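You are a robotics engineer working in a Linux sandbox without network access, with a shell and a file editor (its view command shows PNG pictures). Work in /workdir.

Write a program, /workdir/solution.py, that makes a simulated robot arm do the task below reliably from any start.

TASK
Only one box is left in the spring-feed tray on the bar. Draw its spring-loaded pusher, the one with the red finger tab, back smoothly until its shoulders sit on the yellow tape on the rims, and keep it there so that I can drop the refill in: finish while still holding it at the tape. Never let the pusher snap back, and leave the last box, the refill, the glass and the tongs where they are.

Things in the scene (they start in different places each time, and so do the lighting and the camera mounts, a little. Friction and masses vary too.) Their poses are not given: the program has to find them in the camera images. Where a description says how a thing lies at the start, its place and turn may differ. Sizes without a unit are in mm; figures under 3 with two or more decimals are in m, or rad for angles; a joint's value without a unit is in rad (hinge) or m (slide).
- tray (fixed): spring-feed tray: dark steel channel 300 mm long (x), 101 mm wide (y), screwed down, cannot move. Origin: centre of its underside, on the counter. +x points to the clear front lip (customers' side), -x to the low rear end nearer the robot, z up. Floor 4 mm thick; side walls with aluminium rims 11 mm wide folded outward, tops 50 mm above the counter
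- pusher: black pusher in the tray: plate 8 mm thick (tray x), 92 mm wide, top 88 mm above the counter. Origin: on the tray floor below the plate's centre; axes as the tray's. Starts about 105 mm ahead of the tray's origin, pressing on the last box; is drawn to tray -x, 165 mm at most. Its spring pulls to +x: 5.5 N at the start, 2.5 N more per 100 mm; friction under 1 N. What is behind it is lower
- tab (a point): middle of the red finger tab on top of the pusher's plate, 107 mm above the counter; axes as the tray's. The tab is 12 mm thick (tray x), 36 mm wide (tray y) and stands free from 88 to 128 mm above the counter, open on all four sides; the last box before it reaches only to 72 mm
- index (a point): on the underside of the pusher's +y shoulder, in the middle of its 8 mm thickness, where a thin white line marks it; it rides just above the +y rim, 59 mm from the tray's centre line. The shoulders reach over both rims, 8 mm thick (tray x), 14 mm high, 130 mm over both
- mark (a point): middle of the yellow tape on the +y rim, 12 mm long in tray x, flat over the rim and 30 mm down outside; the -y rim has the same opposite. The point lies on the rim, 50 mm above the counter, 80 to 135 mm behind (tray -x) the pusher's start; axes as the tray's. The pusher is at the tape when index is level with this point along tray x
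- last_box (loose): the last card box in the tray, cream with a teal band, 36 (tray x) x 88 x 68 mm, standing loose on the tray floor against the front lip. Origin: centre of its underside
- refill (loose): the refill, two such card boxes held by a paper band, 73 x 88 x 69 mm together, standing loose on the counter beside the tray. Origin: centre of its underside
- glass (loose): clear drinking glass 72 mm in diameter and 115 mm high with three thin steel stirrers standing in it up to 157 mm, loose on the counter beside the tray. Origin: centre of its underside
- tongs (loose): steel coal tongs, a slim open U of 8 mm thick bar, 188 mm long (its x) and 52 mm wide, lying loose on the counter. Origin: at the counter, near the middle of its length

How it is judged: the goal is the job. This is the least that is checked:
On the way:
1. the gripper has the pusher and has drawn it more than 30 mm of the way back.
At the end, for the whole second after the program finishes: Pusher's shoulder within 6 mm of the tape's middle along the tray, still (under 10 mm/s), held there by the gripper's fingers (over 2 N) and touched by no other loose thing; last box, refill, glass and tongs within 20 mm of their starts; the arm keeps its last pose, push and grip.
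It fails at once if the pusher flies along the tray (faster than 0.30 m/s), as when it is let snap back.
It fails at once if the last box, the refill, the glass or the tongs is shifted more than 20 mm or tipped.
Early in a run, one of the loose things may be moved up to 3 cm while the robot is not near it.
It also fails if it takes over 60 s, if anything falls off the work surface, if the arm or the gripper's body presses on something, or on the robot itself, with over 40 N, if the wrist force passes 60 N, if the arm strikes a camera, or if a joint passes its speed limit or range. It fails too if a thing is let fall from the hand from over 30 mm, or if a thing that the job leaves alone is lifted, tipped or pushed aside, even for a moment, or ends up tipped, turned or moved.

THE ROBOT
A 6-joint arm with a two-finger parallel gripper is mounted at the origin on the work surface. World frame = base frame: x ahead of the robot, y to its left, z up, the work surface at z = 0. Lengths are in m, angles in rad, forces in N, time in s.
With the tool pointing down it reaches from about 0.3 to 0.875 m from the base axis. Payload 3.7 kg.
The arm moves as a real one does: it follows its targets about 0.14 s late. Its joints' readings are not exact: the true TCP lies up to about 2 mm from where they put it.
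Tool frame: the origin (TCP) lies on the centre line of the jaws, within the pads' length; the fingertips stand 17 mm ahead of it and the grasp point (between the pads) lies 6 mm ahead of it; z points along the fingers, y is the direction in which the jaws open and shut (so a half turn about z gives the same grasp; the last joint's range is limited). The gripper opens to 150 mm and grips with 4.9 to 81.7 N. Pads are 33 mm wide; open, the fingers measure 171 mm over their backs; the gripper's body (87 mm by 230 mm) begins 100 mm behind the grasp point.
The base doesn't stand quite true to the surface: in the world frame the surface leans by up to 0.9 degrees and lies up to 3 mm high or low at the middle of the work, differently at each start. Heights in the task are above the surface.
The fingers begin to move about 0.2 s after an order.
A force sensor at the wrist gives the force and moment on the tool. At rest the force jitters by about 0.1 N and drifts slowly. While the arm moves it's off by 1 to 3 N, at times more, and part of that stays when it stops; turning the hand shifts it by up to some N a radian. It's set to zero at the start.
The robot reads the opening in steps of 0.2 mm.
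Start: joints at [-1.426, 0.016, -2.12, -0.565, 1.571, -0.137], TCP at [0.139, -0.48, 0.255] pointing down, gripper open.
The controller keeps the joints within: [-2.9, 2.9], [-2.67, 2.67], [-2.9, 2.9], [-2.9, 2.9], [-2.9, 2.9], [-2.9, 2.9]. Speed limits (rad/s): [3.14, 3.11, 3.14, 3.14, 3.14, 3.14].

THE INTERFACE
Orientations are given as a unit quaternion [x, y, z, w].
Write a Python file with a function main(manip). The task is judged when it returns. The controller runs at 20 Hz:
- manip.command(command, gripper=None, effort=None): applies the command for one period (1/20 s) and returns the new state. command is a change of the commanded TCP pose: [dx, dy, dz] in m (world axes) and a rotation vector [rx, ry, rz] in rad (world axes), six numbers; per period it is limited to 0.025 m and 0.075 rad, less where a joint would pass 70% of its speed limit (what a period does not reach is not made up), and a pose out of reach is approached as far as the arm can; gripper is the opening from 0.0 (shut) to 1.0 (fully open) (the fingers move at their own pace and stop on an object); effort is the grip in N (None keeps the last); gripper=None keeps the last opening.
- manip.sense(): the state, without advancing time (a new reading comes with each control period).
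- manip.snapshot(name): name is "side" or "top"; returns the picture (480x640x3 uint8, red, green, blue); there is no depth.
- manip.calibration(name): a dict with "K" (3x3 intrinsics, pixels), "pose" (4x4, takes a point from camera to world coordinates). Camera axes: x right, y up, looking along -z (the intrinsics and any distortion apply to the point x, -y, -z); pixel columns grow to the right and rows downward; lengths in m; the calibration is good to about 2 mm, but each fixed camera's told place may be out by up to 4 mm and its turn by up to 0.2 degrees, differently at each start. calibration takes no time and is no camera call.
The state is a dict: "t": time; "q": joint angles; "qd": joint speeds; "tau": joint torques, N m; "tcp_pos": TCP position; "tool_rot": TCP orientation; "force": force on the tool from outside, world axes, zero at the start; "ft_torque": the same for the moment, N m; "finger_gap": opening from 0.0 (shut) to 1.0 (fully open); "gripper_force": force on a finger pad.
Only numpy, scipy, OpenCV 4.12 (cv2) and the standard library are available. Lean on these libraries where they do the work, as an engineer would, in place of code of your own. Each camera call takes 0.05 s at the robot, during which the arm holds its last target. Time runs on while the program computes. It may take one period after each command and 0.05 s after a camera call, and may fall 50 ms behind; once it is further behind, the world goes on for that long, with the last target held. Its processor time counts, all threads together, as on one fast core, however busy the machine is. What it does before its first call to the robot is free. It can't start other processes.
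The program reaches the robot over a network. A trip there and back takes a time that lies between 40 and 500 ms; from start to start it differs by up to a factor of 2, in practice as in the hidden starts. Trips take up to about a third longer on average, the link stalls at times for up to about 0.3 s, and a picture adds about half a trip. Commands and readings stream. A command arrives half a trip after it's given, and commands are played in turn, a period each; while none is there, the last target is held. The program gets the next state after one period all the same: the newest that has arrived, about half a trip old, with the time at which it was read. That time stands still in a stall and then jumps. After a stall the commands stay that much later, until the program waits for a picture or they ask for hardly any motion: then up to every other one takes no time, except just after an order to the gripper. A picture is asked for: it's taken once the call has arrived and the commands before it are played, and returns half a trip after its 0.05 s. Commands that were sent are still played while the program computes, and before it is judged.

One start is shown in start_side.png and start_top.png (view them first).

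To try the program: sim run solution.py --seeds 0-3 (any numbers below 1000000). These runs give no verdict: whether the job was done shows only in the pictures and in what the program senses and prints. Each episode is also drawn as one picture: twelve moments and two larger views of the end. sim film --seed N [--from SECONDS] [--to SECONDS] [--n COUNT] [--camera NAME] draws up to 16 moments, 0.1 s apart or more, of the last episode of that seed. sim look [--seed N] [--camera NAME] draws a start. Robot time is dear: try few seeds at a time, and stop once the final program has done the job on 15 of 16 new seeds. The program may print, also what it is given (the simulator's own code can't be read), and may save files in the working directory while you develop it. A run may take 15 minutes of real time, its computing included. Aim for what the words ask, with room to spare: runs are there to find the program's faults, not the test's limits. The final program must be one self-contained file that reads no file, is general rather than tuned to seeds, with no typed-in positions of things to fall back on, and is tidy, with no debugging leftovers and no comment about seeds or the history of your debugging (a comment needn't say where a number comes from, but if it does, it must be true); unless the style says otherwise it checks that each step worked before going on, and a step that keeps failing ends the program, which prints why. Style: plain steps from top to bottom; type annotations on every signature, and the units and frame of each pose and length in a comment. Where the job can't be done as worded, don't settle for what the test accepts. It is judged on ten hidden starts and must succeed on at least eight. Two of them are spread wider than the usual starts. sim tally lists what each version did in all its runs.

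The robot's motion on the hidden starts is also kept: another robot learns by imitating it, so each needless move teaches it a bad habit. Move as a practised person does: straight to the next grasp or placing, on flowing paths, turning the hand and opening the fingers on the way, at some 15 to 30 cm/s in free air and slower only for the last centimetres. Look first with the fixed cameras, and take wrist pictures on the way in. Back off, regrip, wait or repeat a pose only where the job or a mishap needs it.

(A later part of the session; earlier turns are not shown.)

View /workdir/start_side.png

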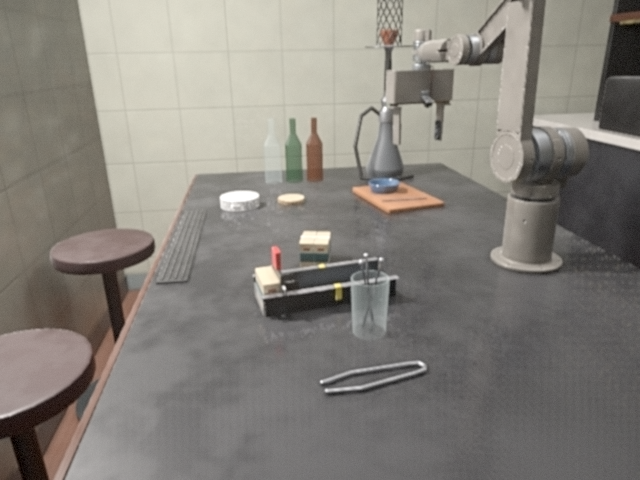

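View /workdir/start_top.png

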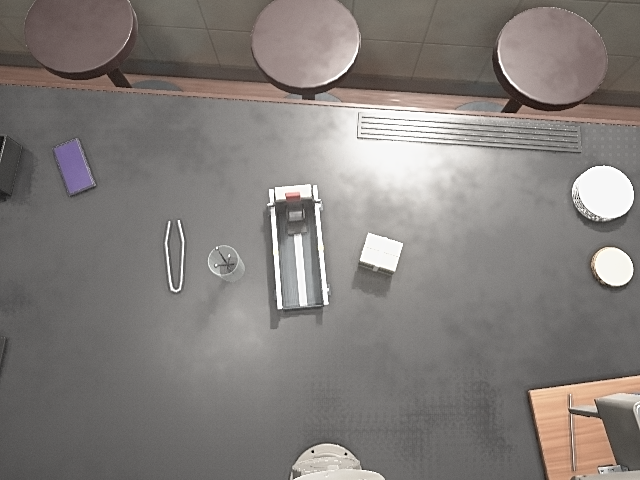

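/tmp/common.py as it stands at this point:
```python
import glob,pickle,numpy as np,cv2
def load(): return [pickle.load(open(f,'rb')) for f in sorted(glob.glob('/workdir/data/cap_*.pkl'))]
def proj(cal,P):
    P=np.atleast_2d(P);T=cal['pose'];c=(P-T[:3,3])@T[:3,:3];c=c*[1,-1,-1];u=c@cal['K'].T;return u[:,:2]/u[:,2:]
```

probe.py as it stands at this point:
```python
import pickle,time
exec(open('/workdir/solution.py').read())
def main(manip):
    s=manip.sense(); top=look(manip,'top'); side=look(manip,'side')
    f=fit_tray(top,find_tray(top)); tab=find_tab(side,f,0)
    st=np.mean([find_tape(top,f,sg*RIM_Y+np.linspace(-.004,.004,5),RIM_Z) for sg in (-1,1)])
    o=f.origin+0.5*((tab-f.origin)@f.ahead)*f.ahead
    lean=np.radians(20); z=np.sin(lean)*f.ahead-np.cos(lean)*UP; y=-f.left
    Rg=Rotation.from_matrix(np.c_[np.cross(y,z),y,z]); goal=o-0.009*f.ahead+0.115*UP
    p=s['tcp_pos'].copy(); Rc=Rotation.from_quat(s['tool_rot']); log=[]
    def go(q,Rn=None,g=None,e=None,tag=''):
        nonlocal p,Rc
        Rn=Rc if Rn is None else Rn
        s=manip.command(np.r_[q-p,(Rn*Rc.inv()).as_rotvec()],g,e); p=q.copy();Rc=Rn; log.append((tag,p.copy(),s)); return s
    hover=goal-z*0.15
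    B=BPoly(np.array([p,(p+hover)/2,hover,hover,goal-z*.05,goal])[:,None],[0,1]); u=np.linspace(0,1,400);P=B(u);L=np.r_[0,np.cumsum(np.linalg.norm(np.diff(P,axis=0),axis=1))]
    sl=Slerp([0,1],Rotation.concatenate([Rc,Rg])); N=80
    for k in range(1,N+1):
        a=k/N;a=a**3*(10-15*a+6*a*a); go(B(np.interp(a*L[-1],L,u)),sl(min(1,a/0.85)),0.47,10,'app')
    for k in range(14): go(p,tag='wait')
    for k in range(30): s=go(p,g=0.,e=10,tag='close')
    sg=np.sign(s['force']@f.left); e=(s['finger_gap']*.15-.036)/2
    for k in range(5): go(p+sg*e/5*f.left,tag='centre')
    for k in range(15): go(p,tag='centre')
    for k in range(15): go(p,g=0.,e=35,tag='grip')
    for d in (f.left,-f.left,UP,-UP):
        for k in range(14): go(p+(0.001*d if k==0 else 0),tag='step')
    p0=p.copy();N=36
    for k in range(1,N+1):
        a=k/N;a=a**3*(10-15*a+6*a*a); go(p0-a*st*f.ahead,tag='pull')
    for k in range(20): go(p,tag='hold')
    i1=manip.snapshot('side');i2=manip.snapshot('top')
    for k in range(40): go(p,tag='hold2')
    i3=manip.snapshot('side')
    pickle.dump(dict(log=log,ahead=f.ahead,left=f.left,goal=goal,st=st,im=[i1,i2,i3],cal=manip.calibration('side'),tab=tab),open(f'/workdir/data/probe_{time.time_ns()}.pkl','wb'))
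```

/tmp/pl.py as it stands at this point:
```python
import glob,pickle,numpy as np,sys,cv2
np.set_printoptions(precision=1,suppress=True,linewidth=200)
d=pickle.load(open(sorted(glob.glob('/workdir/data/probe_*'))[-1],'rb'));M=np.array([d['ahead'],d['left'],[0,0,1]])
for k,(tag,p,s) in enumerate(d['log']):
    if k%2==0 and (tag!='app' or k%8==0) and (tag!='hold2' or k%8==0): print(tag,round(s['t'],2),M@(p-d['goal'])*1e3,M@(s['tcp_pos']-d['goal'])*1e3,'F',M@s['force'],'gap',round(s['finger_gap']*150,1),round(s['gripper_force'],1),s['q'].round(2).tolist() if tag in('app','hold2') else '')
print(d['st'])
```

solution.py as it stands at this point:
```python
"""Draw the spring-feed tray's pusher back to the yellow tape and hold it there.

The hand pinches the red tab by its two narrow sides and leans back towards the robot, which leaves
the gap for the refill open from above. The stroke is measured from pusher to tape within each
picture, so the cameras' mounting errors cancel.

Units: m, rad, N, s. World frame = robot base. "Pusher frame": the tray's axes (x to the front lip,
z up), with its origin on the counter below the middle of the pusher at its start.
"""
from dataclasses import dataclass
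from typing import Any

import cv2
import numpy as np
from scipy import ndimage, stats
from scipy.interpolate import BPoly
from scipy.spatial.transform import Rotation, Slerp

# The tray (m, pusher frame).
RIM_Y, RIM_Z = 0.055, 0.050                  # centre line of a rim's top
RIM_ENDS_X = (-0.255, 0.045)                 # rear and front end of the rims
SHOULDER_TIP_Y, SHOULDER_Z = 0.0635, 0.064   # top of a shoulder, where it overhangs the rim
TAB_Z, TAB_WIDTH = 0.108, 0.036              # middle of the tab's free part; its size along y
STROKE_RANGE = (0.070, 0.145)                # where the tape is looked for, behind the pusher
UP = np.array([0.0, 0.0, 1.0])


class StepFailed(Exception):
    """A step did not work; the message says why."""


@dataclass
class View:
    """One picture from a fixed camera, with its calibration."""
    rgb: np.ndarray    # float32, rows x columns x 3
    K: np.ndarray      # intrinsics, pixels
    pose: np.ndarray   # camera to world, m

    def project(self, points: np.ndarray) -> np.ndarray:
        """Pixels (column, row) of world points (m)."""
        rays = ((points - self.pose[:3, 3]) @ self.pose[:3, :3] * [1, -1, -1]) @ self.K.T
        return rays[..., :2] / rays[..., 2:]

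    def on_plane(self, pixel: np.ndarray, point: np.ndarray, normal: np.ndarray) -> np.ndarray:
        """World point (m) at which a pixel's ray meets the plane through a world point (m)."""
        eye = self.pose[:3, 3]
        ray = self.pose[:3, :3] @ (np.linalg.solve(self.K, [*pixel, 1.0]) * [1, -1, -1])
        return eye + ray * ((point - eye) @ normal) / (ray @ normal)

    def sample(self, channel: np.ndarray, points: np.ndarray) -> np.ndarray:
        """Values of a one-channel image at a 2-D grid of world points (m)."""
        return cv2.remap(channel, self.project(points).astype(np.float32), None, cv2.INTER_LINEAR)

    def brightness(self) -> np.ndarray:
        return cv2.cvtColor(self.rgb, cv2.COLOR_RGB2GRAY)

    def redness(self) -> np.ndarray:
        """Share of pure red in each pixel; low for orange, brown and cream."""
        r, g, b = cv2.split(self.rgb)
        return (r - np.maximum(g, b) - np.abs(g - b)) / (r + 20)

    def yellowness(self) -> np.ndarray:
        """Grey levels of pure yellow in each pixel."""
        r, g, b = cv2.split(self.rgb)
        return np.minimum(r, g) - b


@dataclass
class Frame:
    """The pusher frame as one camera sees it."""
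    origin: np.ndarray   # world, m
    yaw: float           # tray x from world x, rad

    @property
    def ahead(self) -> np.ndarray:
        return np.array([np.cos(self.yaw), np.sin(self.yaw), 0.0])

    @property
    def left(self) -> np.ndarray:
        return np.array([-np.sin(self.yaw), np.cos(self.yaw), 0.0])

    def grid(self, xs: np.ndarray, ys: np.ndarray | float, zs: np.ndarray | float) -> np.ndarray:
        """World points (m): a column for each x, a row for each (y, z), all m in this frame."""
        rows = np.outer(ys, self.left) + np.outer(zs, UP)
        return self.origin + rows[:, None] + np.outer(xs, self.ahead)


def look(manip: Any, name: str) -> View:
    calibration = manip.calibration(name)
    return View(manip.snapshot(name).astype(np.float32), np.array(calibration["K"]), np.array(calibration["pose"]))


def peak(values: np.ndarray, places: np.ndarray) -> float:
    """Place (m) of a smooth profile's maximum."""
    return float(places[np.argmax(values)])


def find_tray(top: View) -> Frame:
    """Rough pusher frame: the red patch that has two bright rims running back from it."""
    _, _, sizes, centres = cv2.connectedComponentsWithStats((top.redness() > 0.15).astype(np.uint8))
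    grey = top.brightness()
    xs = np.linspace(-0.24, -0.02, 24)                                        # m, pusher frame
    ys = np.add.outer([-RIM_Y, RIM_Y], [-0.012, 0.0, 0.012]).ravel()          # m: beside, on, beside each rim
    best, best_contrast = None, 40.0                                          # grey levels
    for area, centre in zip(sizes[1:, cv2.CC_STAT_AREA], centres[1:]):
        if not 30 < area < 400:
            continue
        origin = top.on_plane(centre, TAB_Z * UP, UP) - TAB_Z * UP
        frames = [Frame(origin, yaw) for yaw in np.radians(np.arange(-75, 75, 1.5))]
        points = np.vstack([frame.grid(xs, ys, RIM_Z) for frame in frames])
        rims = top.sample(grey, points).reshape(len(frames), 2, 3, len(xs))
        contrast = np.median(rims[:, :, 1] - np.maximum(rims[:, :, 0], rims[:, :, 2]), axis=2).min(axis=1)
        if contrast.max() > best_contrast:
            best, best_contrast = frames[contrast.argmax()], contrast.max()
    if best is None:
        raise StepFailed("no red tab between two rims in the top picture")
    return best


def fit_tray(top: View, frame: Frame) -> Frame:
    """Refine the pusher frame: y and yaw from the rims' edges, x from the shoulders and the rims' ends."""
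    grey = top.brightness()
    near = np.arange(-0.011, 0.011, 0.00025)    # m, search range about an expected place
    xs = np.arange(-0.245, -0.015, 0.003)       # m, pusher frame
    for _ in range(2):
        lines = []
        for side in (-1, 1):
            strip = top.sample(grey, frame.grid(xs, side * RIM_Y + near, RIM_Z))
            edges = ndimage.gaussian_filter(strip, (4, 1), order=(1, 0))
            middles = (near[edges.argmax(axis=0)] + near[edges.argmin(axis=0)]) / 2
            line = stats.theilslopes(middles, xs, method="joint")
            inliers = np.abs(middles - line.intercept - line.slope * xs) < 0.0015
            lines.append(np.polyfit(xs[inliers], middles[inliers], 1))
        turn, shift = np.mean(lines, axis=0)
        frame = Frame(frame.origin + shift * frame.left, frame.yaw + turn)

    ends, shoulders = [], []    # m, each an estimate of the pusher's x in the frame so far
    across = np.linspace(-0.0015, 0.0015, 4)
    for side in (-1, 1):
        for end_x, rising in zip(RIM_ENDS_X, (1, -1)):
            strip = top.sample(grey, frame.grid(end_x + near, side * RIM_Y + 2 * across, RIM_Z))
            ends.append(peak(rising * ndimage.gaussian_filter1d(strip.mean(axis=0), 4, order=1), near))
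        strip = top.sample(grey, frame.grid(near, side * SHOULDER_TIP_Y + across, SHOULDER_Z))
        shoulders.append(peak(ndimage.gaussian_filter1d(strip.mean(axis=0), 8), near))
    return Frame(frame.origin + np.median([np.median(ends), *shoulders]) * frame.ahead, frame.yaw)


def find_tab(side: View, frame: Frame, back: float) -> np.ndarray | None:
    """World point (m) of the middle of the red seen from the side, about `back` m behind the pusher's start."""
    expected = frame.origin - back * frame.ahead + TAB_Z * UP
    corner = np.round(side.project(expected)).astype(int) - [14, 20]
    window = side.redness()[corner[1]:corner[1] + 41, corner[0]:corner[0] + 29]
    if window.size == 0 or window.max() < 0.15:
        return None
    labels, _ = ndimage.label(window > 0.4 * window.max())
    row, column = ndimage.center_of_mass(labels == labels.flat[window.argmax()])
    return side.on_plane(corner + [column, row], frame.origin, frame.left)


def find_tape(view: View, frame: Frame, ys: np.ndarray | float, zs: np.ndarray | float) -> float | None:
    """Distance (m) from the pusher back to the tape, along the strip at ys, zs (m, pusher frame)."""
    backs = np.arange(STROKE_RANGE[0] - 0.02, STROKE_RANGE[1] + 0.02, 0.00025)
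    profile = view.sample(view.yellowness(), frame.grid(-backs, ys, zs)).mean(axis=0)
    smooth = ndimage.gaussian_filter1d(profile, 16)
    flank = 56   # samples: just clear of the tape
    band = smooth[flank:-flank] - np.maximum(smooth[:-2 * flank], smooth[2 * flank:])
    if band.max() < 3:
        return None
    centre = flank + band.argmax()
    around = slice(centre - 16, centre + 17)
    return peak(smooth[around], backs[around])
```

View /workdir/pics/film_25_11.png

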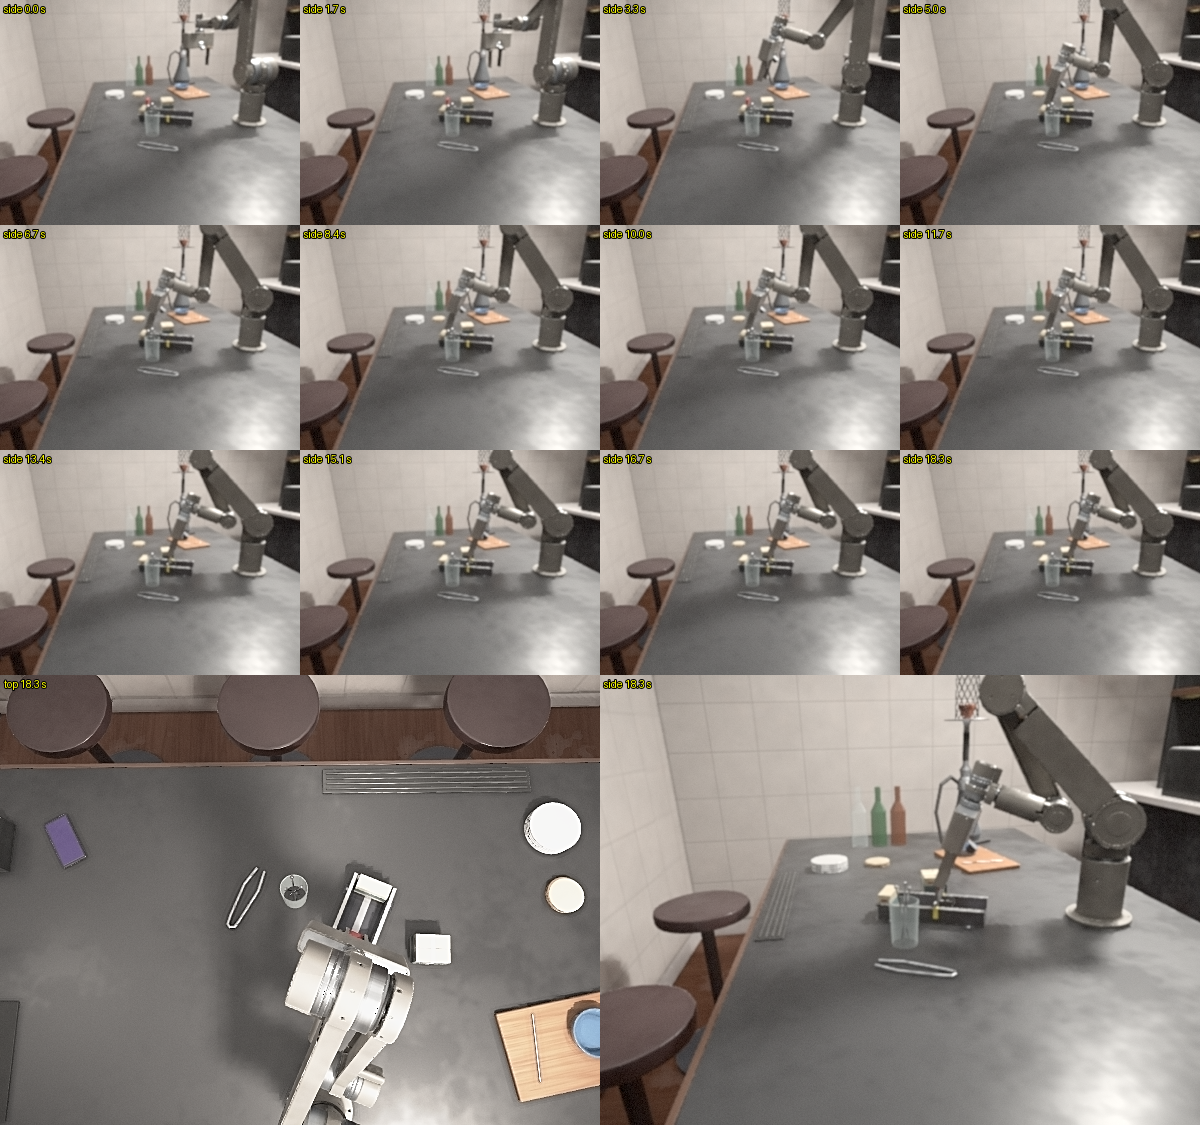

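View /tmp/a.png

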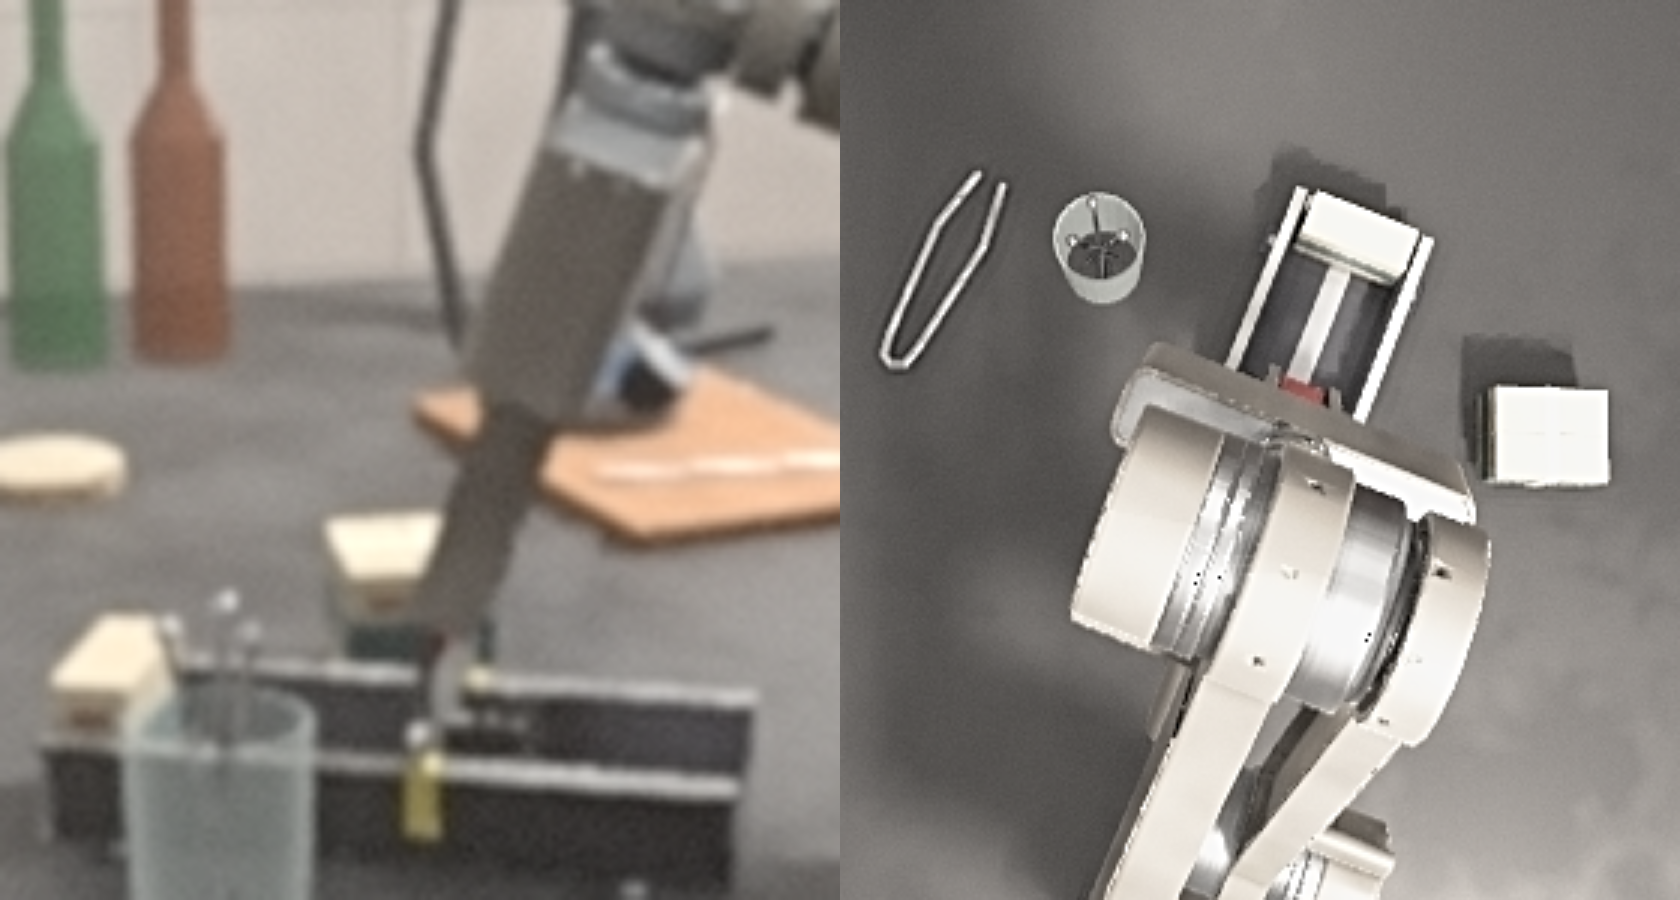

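```bash
cd /tmp; cat > k.py <<'E'
from common import *
d=pickle.load(open(sorted(glob.glob('/workdir/data/probe_*'))[-1],'rb'))
from scipy.spatial.transform import Rotation as R
A=[];b=[]
for _,_,s in d['log']:
    q=s['q'];c,sn=np.cos(q[0]),np.sin(q[0]);Rz=np.array([[c,sn,0],[-sn,c,0],[0,0,1]])
    p=Rz@s['tcp_pos'];z=Rz@R.from_quat(s['tool_rot']).as_matrix()[:,2]
    a1=q[1];a2=q[1]-q[2];a3=a2+q[3]
    A+= [[0,np.sin(a1),np.sin(a2),np.sin(a3),z[0],0],[1,np.cos(a1),np.cos(a2),np.cos(a3),z[2],0],[0,0,0,0,z[1],1]];b+=[p[0],p[2],p[1]]
x,res,*_=np.linalg.lstsq(np.array(A),np.array(b),rcond=None);print(x,np.abs(np.array(A)@x-b).max())
h,l1,l2,l3,lt,off=x
for r in (.36,.38,.40,.43,.46,.5,.55):
    o=[]
    for lean in np.radians([0,5,10,15,20]):
        w=np.array([r,.115])-lt*np.array([np.sin(lean),-np.cos(lean)])-l3*np.array([np.cos(lean),np.sin(lean)])-[0,h]
        o.append((round(-np.arccos((w@w-l1*l1-l2*l2)/2/l1/l2),2).item(),round(w[0],3).item()))
    print(r,o)
P=pickle.load(open('poses.pkl','rb'))
print(sorted(round(float(np.linalg.norm((o+(t-.009)*np.array([np.cos(y),np.sin(y),0]))[:2])),3) for o,y,_,t in P))
print([round(float(np.degrees(y-np.arctan2(o[1],o[0])))) for o,y,_,t in P])
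u=proj(d['cal'],d['goal']-.12*d['ahead']-[0,0,.05])[0]
t=[cv2.resize(cv2.getRectSubPix(d['im'][k][...,::-1].copy(),(50,60),(int(u[0]),int(u[1]))),None,fx=12,fy=12,interpolation=cv2.INTER_CUBIC) for k in (0,2)]
cv2.imwrite('a.png',np.hstack(t+[cv2.absdiff(*t)*3]))
E
python3 k.py
```

View /tmp/a.png

```text
[0.27463 0.41561 0.32682 0.2126  0.25976 0.06821] 5.551115123125783e-16
0.36 [(-2.72, 0.147), (-2.81, 0.126), (-2.92, 0.106), (-3.05, 0.087), (nan, 0.071)]
0.38 [(-2.67, 0.167), (-2.76, 0.146), (-2.85, 0.126), (-2.95, 0.107), (-3.07, 0.091)]
0.4 [(-2.61, 0.187), (-2.7, 0.166), (-2.79, 0.146), (-2.87, 0.127), (-2.96, 0.111)]
0.43 [(-2.53, 0.217), (-2.61, 0.196), (-2.7, 0.176), (-2.77, 0.157), (-2.84, 0.141)]
0.46 [(-2.44, 0.247), (-2.53, 0.226), (-2.61, 0.206), (-2.68, 0.187), (-2.74, 0.171)]
0.5 [(-2.33, 0.287), (-2.41, 0.266), (-2.49, 0.246), (-2.56, 0.227), (-2.61, 0.211)]
0.55 [(-2.18, 0.337), (-2.26, 0.316), (-2.34, 0.296), (-2.41, 0.277), (-2.46, 0.261)]
[0.424, 0.444, 0.461, 0.463, 0.475, 0.477, 0.483, 0.502, 0.509, 0.511, 0.513, 0.516, 0.522, 0.523, 0.526, 0.537, 0.538, 0.548, 0.551, 0.551, 0.552, 0.575, 0.577, 0.602]
[6, -5, 1, -14, 6, -12, 2, -11, -1, 17, -10, -8, -25, -11, 11, -35, -6, -4, -26, -34, -13, 8, 24, -14]
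/tmp/k.py:16: RuntimeWarning: invalid value encountered in arccos
  o.append((round(-np.arccos((w@w-l1*l1-l2*l2)/2/l1/l2),2).item(),round(w[0],3).item()))
```

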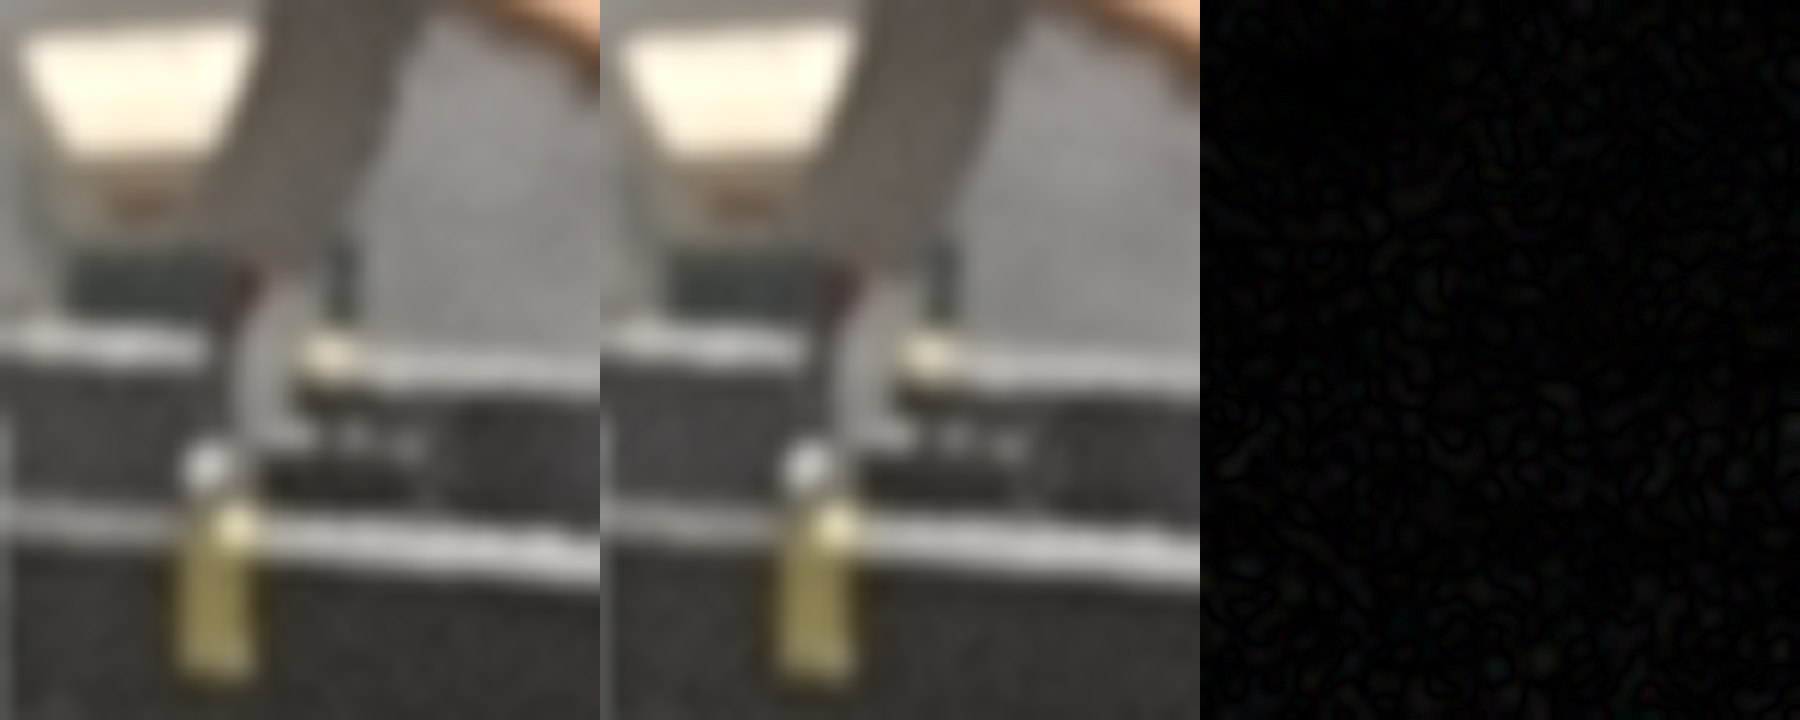

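```bash
cd /workdir; cp solution.py /tmp/vision_part.py; python3 - <<'E'
s=open('solution.py').read()
s=s.replace('''UP = np.array([0.0, 0.0, 1.0])
''','''UP = np.array([0.0, 0.0, 1.0])

# The hand and its motion.
PERIOD = 0.05                                # s
FULL_OPENING, OPENING = 0.150, 0.070         # m between the pads: at most; on the way to the tab
GRIP_BACK, GRIP_Z = 0.007, 0.115             # m, TCP behind the tab's middle and above the counter
LIGHT_GRIP, FIRM_GRIP = 12.0, 40.0           # N
MAX_LEAN = np.radians(20)                    # rad; puts the gripper's body behind the pusher's plate
LEAN_REACH = (0.39, 0.47)                    # m from the base axis; nearer in, the elbow has no room for lean
TRAVEL_SPEED, DRAW_SPEED = 0.28, 0.10        # m/s
SAG = 0.0015                                 # m that the arm yields to the spring's pull
GIVE, FREE_FORCE = 0.0001, 3.0               # m/s per N by which the hand yields to side loads above FREE_FORCE N
MAX_FORCE = 35.0                             # N at the wrist
TRIES = 3
''')
s+='''

def locate(manip: Any) -> tuple[Frame, float]:
    """The pusher frame in the world, and the stroke (m) from the pusher back to the tape."""
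    top, side = look(manip, "top"), look(manip, "side")
    frame = fit_tray(top, find_tray(top))
    across = np.linspace(-0.004, 0.004, 5)    # m, over a rim's width
    strokes = [find_tape(top, frame, y + across, RIM_Z) for y in (-RIM_Y, RIM_Y)]

    tab = find_tab(side, frame)
    if tab is not None:
        from_side = Frame(tab - TAB_Z * UP, frame.yaw)
        strokes += [find_tape(side, from_side, y + across, RIM_Z) for y in (-RIM_Y, RIM_Y)]
        # The cameras' errors are independent, so blend them; the counter's height is the better known.
        offset = from_side.origin - frame.origin
        frame = Frame(frame.origin + offset * [0.5, 0.5, 0.25], frame.yaw)

    seen = np.array([stroke for stroke in strokes if stroke is not None])
    agree = np.abs(seen[:, None] - seen) < 0.004
    if agree.sum(axis=1).max(initial=0) < 2:
        raise StepFailed(f"no two sightings of the tape agree (m behind the pusher: {seen.round(3)})")
    return frame, float(np.median(seen[agree[agree.sum(axis=1).argmax()]]))


class Hand:
    """Streams absolute TCP targets to the robot and keeps the newest state."""

    def __init__(self, manip: Any) -> None:
        self.manip = manip
        self.state = manip.sense()
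        self.position = np.array(self.state["tcp_pos"])             # target, world, m
        self.rotation = Rotation.from_quat(self.state["tool_rot"])  # target, tool to world

    @property
    def gap(self) -> float:
        """Distance (m) between the pads."""
        return self.state["finger_gap"] * FULL_OPENING

    def step(self, position: np.ndarray, rotation: Rotation | None = None,
             opening: float | None = None, effort: float | None = None) -> None:
        """Command one period: TCP position (world, m), orientation, pad opening (m) and grip (N)."""
        rotation = self.rotation if rotation is None else rotation
        change = np.r_[position - self.position, (rotation * self.rotation.inv()).as_rotvec()]
        self.state = self.manip.command(change, None if opening is None else opening / FULL_OPENING, effort)
        self.position, self.rotation = position, rotation
        force = np.linalg.norm(self.state["force"])
        if force > MAX_FORCE:
            raise Blocked(f"the hand met {force:.0f} N")

    def wait_for(self, done: Callable[[], bool], timeout: float) -> bool:
        """Hold the target until `done` is true, for at most `timeout` s."""
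        for _ in range(round(timeout / PERIOD)):
            if done():
                return True
            self.step(self.position)
        return done()


def progress(length: float, speed: float, rise: float, fall: float) -> np.ndarray:
    """Share of a move of `length` m done after each period: up to `speed` m/s, with smooth ramps of `rise`, `fall` s."""
    duration = max(length / speed + (rise + fall) / 2, rise + fall)
    times = np.arange(PERIOD / 2, duration, PERIOD)
    ramp = np.minimum(np.minimum(times / rise, (duration - times) / fall), 1.0)
    covered = np.cumsum(1 - np.cos(np.pi * ramp))
    return covered / covered[-1]


def plan_reach(hand: Hand, frame: Frame, stroke: float) -> list[tuple[np.ndarray, Rotation]]:
    """TCP poses (world, m), one a period: level above the glass, then curving down along the fingers onto the tab."""
    goal = frame.origin - GRIP_BACK * frame.ahead + GRIP_Z * UP
    final_reach = np.linalg.norm((goal - stroke * frame.ahead)[:2])
    lean = np.interp(final_reach, LEAN_REACH, (0.0, MAX_LEAN))
    fingers = np.sin(lean) * frame.ahead - np.cos(lean) * UP
    grasp = Rotation.from_matrix(np.column_stack([np.cross(fingers, frame.left), -frame.left, fingers]))

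    above = goal - 0.15 * fingers
    controls = np.array([hand.position, (hand.position + above) / 2, above, above, goal - 0.05 * fingers, goal])
    curve = BPoly(controls[:, None], [0, 1])
    knots = np.linspace(0, 1, 300)
    lengths = np.r_[0, np.cumsum(np.linalg.norm(np.diff(curve(knots), axis=0), axis=1))]    # m
    distances = lengths[-1] * progress(lengths[-1], TRAVEL_SPEED, 0.5, 1.0)                 # m
    turn = Slerp([0, 1], Rotation.concatenate([hand.rotation, grasp]))
    turned = np.sin(np.pi / 2 * np.minimum(distances / (lengths[-1] - 0.05), 1.0))
    return list(zip(curve(np.interp(distances, lengths, knots)), turn(turned)))


def pinch(hand: Hand, frame: Frame) -> bool:
    """Close lightly on the tab and centre the hand on it. True if the tab is between the pads."""
    hand.step(hand.position, opening=0.0, effort=LIGHT_GRIP)
    if not hand.wait_for(lambda: hand.state["gripper_force"] > LIGHT_GRIP / 2, 2.5):
        return False
    return True


def holds_tab(hand: Hand) -> bool:
    return abs(hand.gap - TAB_WIDTH) < 0.003 and hand.state["gripper_force"] > LIGHT_GRIP / 2
'''
s=s.replace('from dataclasses','from collections.abc import Callable\nfrom dataclasses')
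s=s.replace('''@dataclass
class View''','''class Blocked(StepFailed):
    """The hand pressed on something too hard to go on."""


@dataclass
class View''')
s=s.replace('def find_tab(side: View, frame: Frame, back: float)','def find_tab(side: View, frame: Frame)').replace('of the middle of the red seen from the side, about `back` m behind the pusher\'s start.','of the tab\'s middle as the side camera sees it, or None if it is hidden.').replace('frame.origin - back * frame.ahead + TAB_Z','frame.origin + TAB_Z')
open('solution.py','w').write(s)
E
cat > probe.py <<'E'
import pickle,time
exec(open('/workdir/solution.py').read())
def main(manip):
    h=Hand(manip); f,st=locate(manip); log=[]
    f=Frame(f.origin+0.007*f.left,f.yaw)
    def go(p,R=None,g=None,e=None,tag=''):
        h.step(p,R,g,e); log.append((tag,p.copy(),h.state))
    for p,R in plan_reach(h,f,st): go(p,R,OPENING,None,'app')
    goal=h.position
    for k in range(24): go(h.position,g=0.,e=12,tag='close')
    s=h.state; e=np.sign(s['force']@f.left)*(h.gap-.036)/2+(s['tcp_pos']-goal)@f.left
    for a in progress(abs(e),.03,.15,.15): go(goal+a*e*f.left,tag='centre')
    for k in range(18): go(h.position,tag='centre')
    for k in range(14): go(h.position,g=0.,e=40,tag='grip')
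    pickle.dump(dict(log=log,ahead=f.ahead,left=f.left,goal=goal,st=st),open(f'/workdir/data/probe_{time.time_ns()}.pkl','wb'))
E
sim run probe.py --seeds 9; sed -i 's/if k%2==0 and/if (k%2==0 or tag=="close") and/' /tmp/pl.py; python3 /tmp/pl.py
```

```text
seed 9: ran (8.77 s)
  peaks (forces smoothed over 0.04 s; joint_speed as a share of its limit): {'wrist_N': 26.23, 'joint_speed': 0.22}
seed 9 drawn, picture: /workdir/pics/film_26_9.png
1 run
app 0.59 [-638.3 -299.5  142.9] [-638.4 -299.6  143. ] F [-0.3  0.1  0.1] gap 149.9 0.0 [-1.43, 0.02, -2.12, -0.56, 1.57, -0.14]
app 1.01 [-588.4 -274.1  142.7] [-637.1 -299.3  143.6] F [-0.7 -0.6 -0.5] gap 142.9 0.0 [-1.42, 0.01, -2.12, -0.57, 1.57, -0.14]
app 1.4 [-488.7 -223.2  142.4] [-577.1 -268.7  143. ] F [-0.1 -0.1 -0.7] gap 75.7 0.0 [-1.33, -0.06, -2.22, -0.63, 1.62, -0.26]
app 1.8 [-388.9 -172.4  141.7] [-477.8 -218.   142.8] F [-0.1 -1.   0.1] gap 70.0 0.0 [-1.14, -0.13, -2.33, -0.73, 1.68, -0.42]
app 2.21 [-289.1 -121.7  139.8] [-376.2 -166.2  143.2] F [ 0.4  0.8 -0. ] gap 70.0 0.0 [-0.91, -0.11, -2.39, -0.86, 1.73, -0.51]
app 2.6 [-189.   -71.6  134.6] [-279.  -115.9  140.4] F [-0.4  0.5 -0.5] gap 70.0 0.0 [-0.69, -0.02, -2.38, -1.0, 1.76, -0.55]
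app 3.0 [-89.6 -24.2 116.2] [-179.1  -65.8  134.8] F [-0.3 -0.1 -0.5] gap 70.0 0.0 [-0.48, 0.13, -2.3, -1.12, 1.76, -0.54]
app 3.4 [-19.3  -0.6  49.4] [-80.  -19.6 113.5] F [-0.1 -0.2  0.3] gap 70.0 0.0 [-0.31, 0.33, -2.16, -1.23, 1.74, -0.48]
app 3.79 [-1.3 -0.   3.6] [-17.6   0.7  45.1] F [-0.1 -0.4 -0.9] gap 70.0 0.0 [-0.23, 0.58, -2.06, -1.39, 1.73, -0.44]
close 4.1 [0. 0. 0.] [-3.2  1.   8. ] F [-0.3 -0.2 -1.2] gap 70.0 0.0 
close 4.16 [0. 0. 0.] [-1.9  0.7  5.1] F [-0.2 -0.2 -0.3] gap 70.0 0.0 
close 4.2 [0. 0. 0.] [-1.3  0.5  3.6] F [-0.4  0.4 -0.4] gap 70.0 0.0 
close 4.25 [0. 0. 0.] [-0.7  0.3  2.4] F [-0.2 -0.1 -0.2] gap 70.0 0.0 
close 4.28 [0. 0. 0.] [-0.5  0.2  1.9] F [-0.4  0.4 -0.2] gap 70.0 0.0 
close 4.34 [0. 0. 0.] [-0.2  0.   1.4] F [-0.2  0.4 -0.1] gap 70.0 0.0 
close 4.4 [0. 0. 0.] [-0.1 -0.1  1.2] F [-0.5  0.6 -0.1] gap 70.0 0.0 
close 4.45 [0. 0. 0.] [ 0.  -0.1  1.2] F [-0.4  0.3  0.1] gap 70.0 0.0 
close 4.48 [0. 0. 0.] [ 0.  -0.2  1.1] F [-0.5  0.6  0.1] gap 69.7 0.0 
close 4.55 [0. 0. 0.] [ 0.1 -0.2  1. ] F [-0.2  0.5  0.4] gap 62.8 0.0 
close 4.6 [0. 0. 0.] [ 0.1 -0.2  0.9] F [-0.5  0.4 -0. ] gap 55.0 0.0 
close 4.65 [0. 0. 0.] [-0.5 -2.6  0.8] F [  5.4 -19.2  -7.9] gap 46.6 9.8 
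close 4.71 [0. 0. 0.] [-1.2 -6.   0.7] F [  6.  -25.2  -9.2] gap 39.6 12.2 
close 4.75 [0. 0. 0.] [-1.2 -6.8  0.7] F [  6.  -24.5  -8.2] gap 38.0 12.1 
close 4.8 [0. 0. 0.] [-1.3 -7.3  0.7] F [  5.7 -24.1  -8. ] gap 37.1 12.1 
close 4.85 [0. 0. 0.] [-1.3 -7.5  0.7] F [  5.8 -23.7  -8.3] gap 36.7 12.0 
close 4.9 [0. 0. 0.] [-1.3 -7.5  0.7] F [  5.8 -23.7  -8.2] gap 36.6 12.0 
close 4.95 [0. 0. 0.] [-1.3 -7.5  0.7] F [  5.7 -23.7  -7.9] gap 36.6 12.0 
close 5.0 [0. 0. 0.] [-1.3 -7.5  0.7] F [  6.1 -23.8  -8.4] gap 36.6 12.0 
close 5.05 [0. 0. 0.] [-1.3 -7.5  0.7] F [  5.8 -23.6  -8. ] gap 36.6 12.0 
close 5.11 [0. 0. 0.] [-1.3 -7.5  0.7] F [  5.9 -23.7  -7.8] gap 36.6 12.0 
close 5.15 [0. 0. 0.] [-1.3 -7.5  0.7] F [  5.7 -23.7  -8. ] gap 36.6 12.0 
close 5.2 [0. 0. 0.] [-1.3 -7.5  0.7] F [  5.6 -23.7  -7.8] gap 36.6 12.0 
close 5.24 [0. 0. 0.] [-1.3 -7.5  0.7] F [  6.  -23.8  -8.1] gap 36.6 12.0 
centre 5.3 [ 0.  -0.1  0. ] [-1.3 -7.5  0.7] F [  5.8 -23.7  -8. ] gap 36.6 12.0 
centre 5.4 [ 0.  -2.2  0. ] [-1.3 -7.5  0.7] F [  5.9 -23.8  -8.2] gap 36.6 12.0 
centre 5.51 [-0.  -5.2  0. ] [-1.3 -7.5  0.7] F [  6.  -23.6  -8. ] gap 36.6 12.0 
centre 5.6 [-0.  -7.6  0. ] [-1.4 -7.6  0.7] F [  5.9 -23.5  -8.2] gap 36.4 12.0 
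centre 5.69 [ 0.  -7.8  0. ] [-1.2 -7.9  0.7] F [  4.6 -19.8  -9.2] gap 36.0 12.0 
centre 5.81 [ 0.  -7.8  0. ] [-0.6 -8.1  0.7] F [  4.5 -10.8  -6.6] gap 36.0 12.0 
centre 5.91 [ 0.  -7.8  0. ] [ 0.  -8.2  0.8] F [ 4.3 -4.5 -5.8] gap 36.0 12.0 
centre 6.0 [ 0.  -7.8  0. ] [ 0.1 -8.3  0.8] F [-1.5 -1.7 -0.2] gap 36.0 12.0 
centre 6.08 [ 0.  -7.8  0. ] [ 0.2 -8.3  0.7] F [-3.4 -2.   2.3] gap 36.0 12.0 
centre 6.21 [ 0.  -7.8  0. ] [ 0.2 -8.3  0.7] F [-4.9 -2.   4.3] gap 36.0 12.0 
centre 6.3 [ 0.  -7.8  0. ] [ 0.2 -8.3  0.7] F [-5.4 -1.7  4.9] gap 36.0 12.0 
centre 6.38 [ 0.  -7.8  0. ] [ 0.2 -8.3  0.7] F [-5.6 -1.5  4.9] gap 36.0 12.0 
centre 6.48 [ 0.  -7.8  0. ] [ 0.2 -8.3  0.7] F [-5.3 -1.7  5.1] gap 36.0 12.0 
grip 6.6 [ 0.  -7.8  0. ] [ 0.2 -8.3  0.7] F [-5.5 -1.6  5. ] gap 36.0 12.0 
grip 6.7 [ 0.  -7.8  0. ] [ 0.2 -8.3  0.7] F [-5.4 -1.6  5. ] gap 36.0 12.0 
grip 6.79 [ 0.  -7.8  0. ] [ 0.2 -8.3  0.7] F [-5.  -1.9  4.6] gap 35.8 40.2 
grip 6.9 [ 0.  -7.8  0. ] [ 0.2 -8.3  0.7] F [-5.2 -1.9  4.6] gap 35.8 40.0 
grip 7.01 [ 0.  -7.8  0. ] [ 0.2 -8.3  0.7] F [-5.3 -2.   4.4] gap 35.8 40.0 
grip 7.1 [ 0.  -7.8  0. ] [ 0.2 -8.3  0.7] F [-5.2 -2.   4.5] gap 35.8 40.0 
grip 7.18 [ 0.  -7.8  0. ] [ 0.2 -8.3  0.7] F [-5.2 -1.9  4.7] gap 35.8 40.0 
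0.09562500000000004
```

```bash
cd /workdir; python3 - <<'E'
s=open('solution.py').read()
s=s[:s.index('class Hand:')]
s=s.replace('''class Blocked(StepFailed):
    """The hand pressed on something too hard to go on."""


''','')
s=s.replace('''GIVE, FREE_FORCE = 0.0001, 3.0               # m/s per N by which the hand yields to side loads above FREE_FORCE N
MAX_FORCE = 35.0                             # N at the wrist
''','''GIVE = 0.15                                  # share of a sideways deflection given in to per period
BUMP_FORCE, JAM_FORCE = 15.0, 45.0           # N at the wrist: limit in free air; limit while drawing
MIN_PULL = 2.0                               # N, least spring pull felt while the pusher is held back
TOLERANCE = 0.002                            # m, of the stroke
''')
s=s.replace('''        strokes += [find_tape(side, from_side, y + across, RIM_Z) for y in (-RIM_Y, RIM_Y)]
''','''        strokes += [find_tape(side, from_side, y + across, RIM_Z) for y in (-RIM_Y, RIM_Y)]
        strokes.append(find_tape(side, from_side, FLAP_Y, FLAP_Z + 2 * across))
''')
s=s.replace('''TAB_Z, TAB_WIDTH =''','''FLAP_Y, FLAP_Z = 0.061, 0.035                # middle of the tape where it hangs down outside the +y rim
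TAB_Z, TAB_WIDTH =''')
s+='''class Hand:
    """Streams absolute TCP targets to the robot and keeps the newest state."""

    def __init__(self, manip: Any) -> None:
        self.manip = manip
        self.state = manip.sense()
        self.position = np.array(self.state["tcp_pos"])             # target, world, m
        self.rotation = Rotation.from_quat(self.state["tool_rot"])  # target, tool to world
        self.trail: list[Pose] = []                                 # the way in, for backing out

    def step(self, position: np.ndarray, rotation: Rotation | None = None,
             opening: float | None = None, effort: float | None = None) -> None:
        """Command one period: TCP position (world, m), orientation (world), pad opening (m) and grip (N)."""
        rotation = self.rotation if rotation is None else rotation
        change = np.r_[position - self.position, (rotation * self.rotation.inv()).as_rotvec()]
        self.state = self.manip.command(change, None if opening is None else opening / FULL_OPENING, effort)
        self.position, self.rotation = position, rotation

    def wait_for(self, done: Callable[[], bool], timeout: float) -> bool:
        """Hold the target until `done` is true, for at most `timeout` s."""
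        for _ in range(round(timeout / PERIOD)):
            if done():
                return True
            self.step(self.position)
        return done()

    def give(self, direction: np.ndarray) -> np.ndarray:
        """Target change (world, m) that gives in to the arm's deflection along a world direction."""
        return GIVE * ((self.state["tcp_pos"] - self.position) @ direction) * direction

    def force(self) -> float:
        """Size of the wrist force (N)."""
        return float(np.linalg.norm(self.state["force"]))

    def gap(self) -> float:
        """Distance (m) between the pads."""
        return self.state["finger_gap"] * FULL_OPENING

    def touches(self) -> bool:
        return self.state["gripper_force"] > LIGHT_GRIP / 2

    def holds_tab(self) -> bool:
        return self.touches() and abs(self.gap() - TAB_WIDTH) < 0.003

    def is_still(self) -> bool:
        return np.abs(self.state["qd"]).max() < 0.015    # rad/s


def progress(length: float, speed: float, rise: float, fall: float) -> np.ndarray:
    """Share of a `length` m move done after each period, at up to `speed` m/s with ramps of `rise` and `fall` s."""
    duration = max(length / speed + (rise + fall) / 2, rise + fall)
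    times = np.arange(PERIOD / 2, duration, PERIOD)
    ramp = np.minimum(np.minimum(times / rise, (duration - times) / fall), 1.0)
    covered = np.cumsum(1 - np.cos(np.pi * ramp))
    return covered / covered[-1]


def plan_reach(hand: Hand, frame: Frame, stroke: float) -> list[Pose]:
    """One TCP pose a period: level, above the glass, then curving down along the fingers onto the tab."""
    goal = frame.origin - GRIP_BACK * frame.ahead + GRIP_Z * UP          # world, m
    final_reach = np.linalg.norm((goal - stroke * frame.ahead)[:2])      # m from the base axis, at the tape
    lean = np.interp(final_reach, LEAN_REACH, (0.0, MAX_LEAN))
    fingers = np.sin(lean) * frame.ahead - np.cos(lean) * UP
    grasp = Rotation.from_matrix(np.column_stack([np.cross(fingers, frame.left), -frame.left, fingers]))

    above = goal - 0.15 * fingers                                        # world, m
    controls = np.array([hand.position, (hand.position + above) / 2, above, above, goal - 0.05 * fingers, goal])
    curve = BPoly(controls[:, None], [0, 1])
    knots = np.linspace(0, 1, 300)
    lengths = np.r_[0, np.cumsum(np.linalg.norm(np.diff(curve(knots), axis=0), axis=1))]    # m along the curve
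    distances = lengths[-1] * progress(lengths[-1], TRAVEL_SPEED, 0.5, 1.0)                 # m along the curve
    turn = Slerp([0, 1], Rotation.concatenate([hand.rotation, grasp]))
    turned = np.sin(np.pi / 2 * np.minimum(distances / (lengths[-1] - 0.05), 1.0))
    return list(zip(curve(np.interp(distances, lengths, knots)), turn(turned)))


def reach(hand: Hand, frame: Frame, stroke: float) -> None:
    """Bring the fingers down on both sides of the tab, turning the hand and setting the opening on the way."""
    for pose in plan_reach(hand, frame, stroke):
        hand.step(*pose, opening=OPENING)
        hand.trail.append(pose)
        if hand.force() > BUMP_FORCE:
            raise StepFailed(f"the hand met {hand.force():.0f} N on the way to the tab")


def pinch(hand: Hand, frame: Frame) -> None:
    """Close lightly on the tab, and let it centre the hand if one pad touches first."""
    hand.step(hand.position, opening=0.0, effort=LIGHT_GRIP)
    for _ in range(round(3.0 / PERIOD)):
        if hand.holds_tab():
            return
        hand.step(hand.position + hand.give(frame.left) if hand.touches() else hand.position)
    raise StepFailed(f"the fingers stopped {hand.gap() * 1000:.0f} mm apart, not on the tab")


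def back_out(hand: Hand) -> None:
    """Open and go back the way the hand came, out of the cameras' view of the tray."""
    if not hand.trail:
        return
    hand.step(hand.position, opening=OPENING)
    hand.wait_for(lambda: hand.gap() > OPENING - 0.005, 2.0)
    while hand.trail:
        hand.step(*hand.trail.pop())


def take_tab(manip: Any, hand: Hand) -> tuple[Frame, float]:
    """Look, reach and pinch. Returns the pusher frame (world) and the stroke (m)."""
    for attempt in range(1, TRIES + 1):
        try:
            frame, stroke = locate(manip)
            reach(hand, frame, stroke)
            pinch(hand, frame)
            return frame, stroke
        except StepFailed as reason:
            print(f"Try {attempt}: {reason}")
            back_out(hand)
    raise StepFailed(f"could not take hold of the tab in {TRIES} tries")


def slide(hand: Hand, frame: Frame, distance: float) -> None:
    """Move the gripped pusher `distance` m to tray -x, letting the tray guide the hand sideways and in height."""
    for share in np.diff(progress(abs(distance), DRAW_SPEED, 0.5, 0.5), prepend=0.0):
        give = hand.give(frame.left) + hand.give(UP)
        hand.step(hand.position - share * distance * frame.ahead + give, effort=FIRM_GRIP)
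        if not hand.holds_tab():
            raise StepFailed("the tab is no longer between the pads")
        if hand.force() > JAM_FORCE:
            raise StepFailed(f"the pusher jams ({hand.force():.0f} N); still holding it")


def draw_to_tape(hand: Hand, frame: Frame, stroke: float) -> None:
    """Draw the pusher back by `stroke` m, and check that it rests there with its spring pulling on the hand."""
    start = hand.position    # world, m

    def remaining() -> float:
        """Distance (m) still to go to tray -x."""
        return stroke - (start - hand.state["tcp_pos"]) @ frame.ahead

    distance = stroke + SAG
    for _ in range(TRIES):
        slide(hand, frame, distance)
        if hand.wait_for(lambda: abs(remaining()) < TOLERANCE and hand.is_still(), 1.5):
            break
        distance = remaining()
    else:
        raise StepFailed(f"the pusher stays {remaining() * 1000:+.1f} mm ahead of the tape; still holding it")
    if not hand.holds_tab() or hand.state["force"] @ frame.ahead < MIN_PULL:
        raise StepFailed("the hand is at the tape but does not feel the pusher's spring")


def main(manip: Any) -> None:
    hand = Hand(manip)
    try:
        frame, stroke = take_tab(manip, hand)
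        draw_to_tape(hand, frame, stroke)
    except StepFailed as reason:
        print(f"Stopped: {reason}")
        return
    print(f"Holding the pusher at the tape, {stroke * 1000:.0f} mm back.")
'''
s=s.replace('''TRIES = 3
''','''TRIES = 3

Pose = tuple[np.ndarray, Rotation]           # TCP position (world, m) and orientation (tool to world)
''')
open('solution.py','w').write(s)
E
cat > /tmp/off.py <<'E'
import sys,time;sys.path.insert(0,'/workdir')
from common import *
import solution as S
from scipy.spatial.transform import Rotation as R
np.set_printoptions(precision=1,suppress=True,linewidth=200)
class M:
    def __init__(s,d):s.d=d
    def snapshot(s,n):return s.d[n]
    def calibration(s,n):return s.d[n+'_cal']
    def sense(s):return s.d['state']
ft=S.find_tape;rec=[]
def w(*a):
    r=ft(*a);rec.append(np.nan if r is None else r);return r
S.find_tape=w
h,l1,l2,l3,lt=0.27463,0.41561,0.32682,0.2126,0.25976
def elbow(p,Rm):
    z=Rm.as_matrix()[:,2];w=p-lt*z;r=np.sqrt(w[0]**2+w[1]**2-.068**2);rad=np.r_[w[:2],0]/np.linalg.norm(w[:2]);le=np.arctan2(z@rad,-z[2])
    w=np.array([r,w[2]-h])-l3*np.array([np.cos(le),np.sin(le)]);return -np.arccos((w@w-l1*l1-l2*l2)/2/l1/l2)
for i,d in enumerate(load()):
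    rec.clear();t=time.process_time();f,st=S.locate(M(d));hd=S.Hand(M(d));P=S.plan_reach(hd,f,st);t=time.process_time()-t
    p=np.array([a for a,_ in P]);lat=np.abs((p-f.origin)@f.left)
    print(i,round(st*1e3,1),(np.array(rec)-st)*1e3,'z',round(f.origin[2]*1e3,1),'cpu',round(t,3),'T',len(P)/20,'tipz@lat>40',round(p[lat>.04,2].min()*1e3-22),'lat@tip<135',round(lat[p[:,2]<.157].max()*1e3,1),'elbow',round(min(elbow(*q) for q in P),2),round(elbow(P[-1][0]-st*f.ahead,P[-1][1]),2))
E
cd /tmp; python3 off.py
```

```text
0 117.3 [-1.  -1.   1.3  2.3  0. ] z -0.5 cpu 0.056 T 3.9 tipz@lat>40 214 lat@tip<135 0.5 elbow -2.57 -2.5
1 90.3 [ 0.   0.  -0.8 -0.8  0.3] z -1.3 cpu 0.049 T 3.0 tipz@lat>40 211 lat@tip<135 0.4 elbow -2.41 -2.46
2 101.5 [ 0.5  0.3 -0.3 -0.3  0. ] z -1.3 cpu 0.053 T 2.75 tipz@lat>40 218 lat@tip<135 0.4 elbow -2.42 -2.73
3 132.0 [-1.5 -1.2  0.   0.5  1.3] z -0.2 cpu 0.058 T 3.5 tipz@lat>40 210 lat@tip<135 0.4 elbow -2.57 -2.72
4 129.0 [ 0.5 -0.5  0.   0.5 -0.5] z 0.0 cpu 0.057 T 3.45 tipz@lat>40 213 lat@tip<135 0.4 elbow -2.47 -2.55
5 100.8 [ 0.   0.3 -0.3 -0.5  0. ] z 0.5 cpu 0.056 T 3.25 tipz@lat>40 208 lat@tip<135 0.3 elbow -2.47 -2.5
6 79.5 [-1.  -1.3  0.8  0.   0.8] z 1.6 cpu 0.046 T 3.1 tipz@lat>40 216 lat@tip<135 0.3 elbow -2.57 -2.71
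7 118.5 [ 1.3  0.8  0.   0.  -0.3] z -0.1 cpu 0.048 T 3.35 tipz@lat>40 210 lat@tip<135 0.4 elbow -2.57 -2.72
8 87.8 [-1.3 -1.5  0.3  0.3  0. ] z 0.6 cpu 0.06 T 3.9 tipz@lat>40 212 lat@tip<135 0.3 elbow -2.57 -2.4
9 95.5 [-0.5  0.   0.3  0.8  0. ] z -2.6 cpu 0.044 T 3.5 tipz@lat>40 218 lat@tip<135 0.3 elbow -2.39 -2.3
10 106.0 [-0.3 -0.3  0.   0.5  2.3] z -0.4 cpu 0.055 T 3.3 tipz@lat>40 210 lat@tip<135 0.5 elbow -2.48 -2.53
11 126.5 [-0.2  0.   0.   0.3  0. ] z 0.6 cpu 0.059 T 2.95 tipz@lat>40 220 lat@tip<135 0.2 elbow -2.37 -2.71
12 114.3 [2.  1.8 0.  0.  0. ] z -0.5 cpu 0.052 T 3.75 tipz@lat>40 206 lat@tip<135 0.4 elbow -2.61 -2.54
13 131.0 [-0.2 -0.2  0.   0.5  1.5] z 0.4 cpu 0.045 T 3.6 tipz@lat>40 207 lat@tip<135 0.3 elbow -2.48 -2.47
14 99.3 [ 0.8  0.8  0.   0.  -2. ] z -1.1 cpu 0.054 T 3.5 tipz@lat>40 215 lat@tip<135 0.4 elbow -2.58 -2.67
15 104.5 [-0.3 -0.5  0.   0.5  1. ] z -0.2 cpu 0.044 T 3.75 tipz@lat>40 206 lat@tip<135 0.9 elbow -2.64 -2.51
16 101.5 [ 0.3  0.  -0.8 -0.8  0. ] z -1.1 cpu 0.055 T 3.55 tipz@lat>40 209 lat@tip<135 0.6 elbow -2.47 -2.38
17 122.5 [ 0.  -0.8 -0.3  0.   0. ] z 1.0 cpu 0.051 T 3.4 tipz@lat>40 214 lat@tip<135 0.4 elbow -2.51 -2.61
18 81.0 [ 0.5  0.   0.3 -0.3 -0.3] z 0.5 cpu 0.054 T 3.55 tipz@lat>40 206 lat@tip<135 0.7 elbow -2.62 -2.57
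19 118.0 [ 0.5  0.  -2.3 -2.5  0.8] z -0.2 cpu 0.056 T 3.8 tipz@lat>40 203 lat@tip<135 0.6 elbow -2.63 -2.52
20 101.0 [ 0.3  0.   0.  -2.3 -1. ] z -0.7 cpu 0.045 T 3.35 tipz@lat>40 210 lat@tip<135 0.5 elbow -2.48 -2.48
21 111.8 [ 0.3  0.3 -0.3  0.  -0.3] z 0.2 cpu 0.046 T 3.2 tipz@lat>40 214 lat@tip<135 0.3 elbow -2.51 -2.69
22 110.8 [ 0.  -0.3  0.8  0.5 -0.5] z -0.4 cpu 0.046 T 2.95 tipz@lat>40 222 lat@tip<135 0.3 elbow -2.38 -2.52
23 98.5 [ 0.5  0.3 -0.5  0.   0. ] z 0.6 cpu 0.057 T 3.4 tipz@lat>40 211 lat@tip<135 0.6 elbow -2.49 -2.46
```

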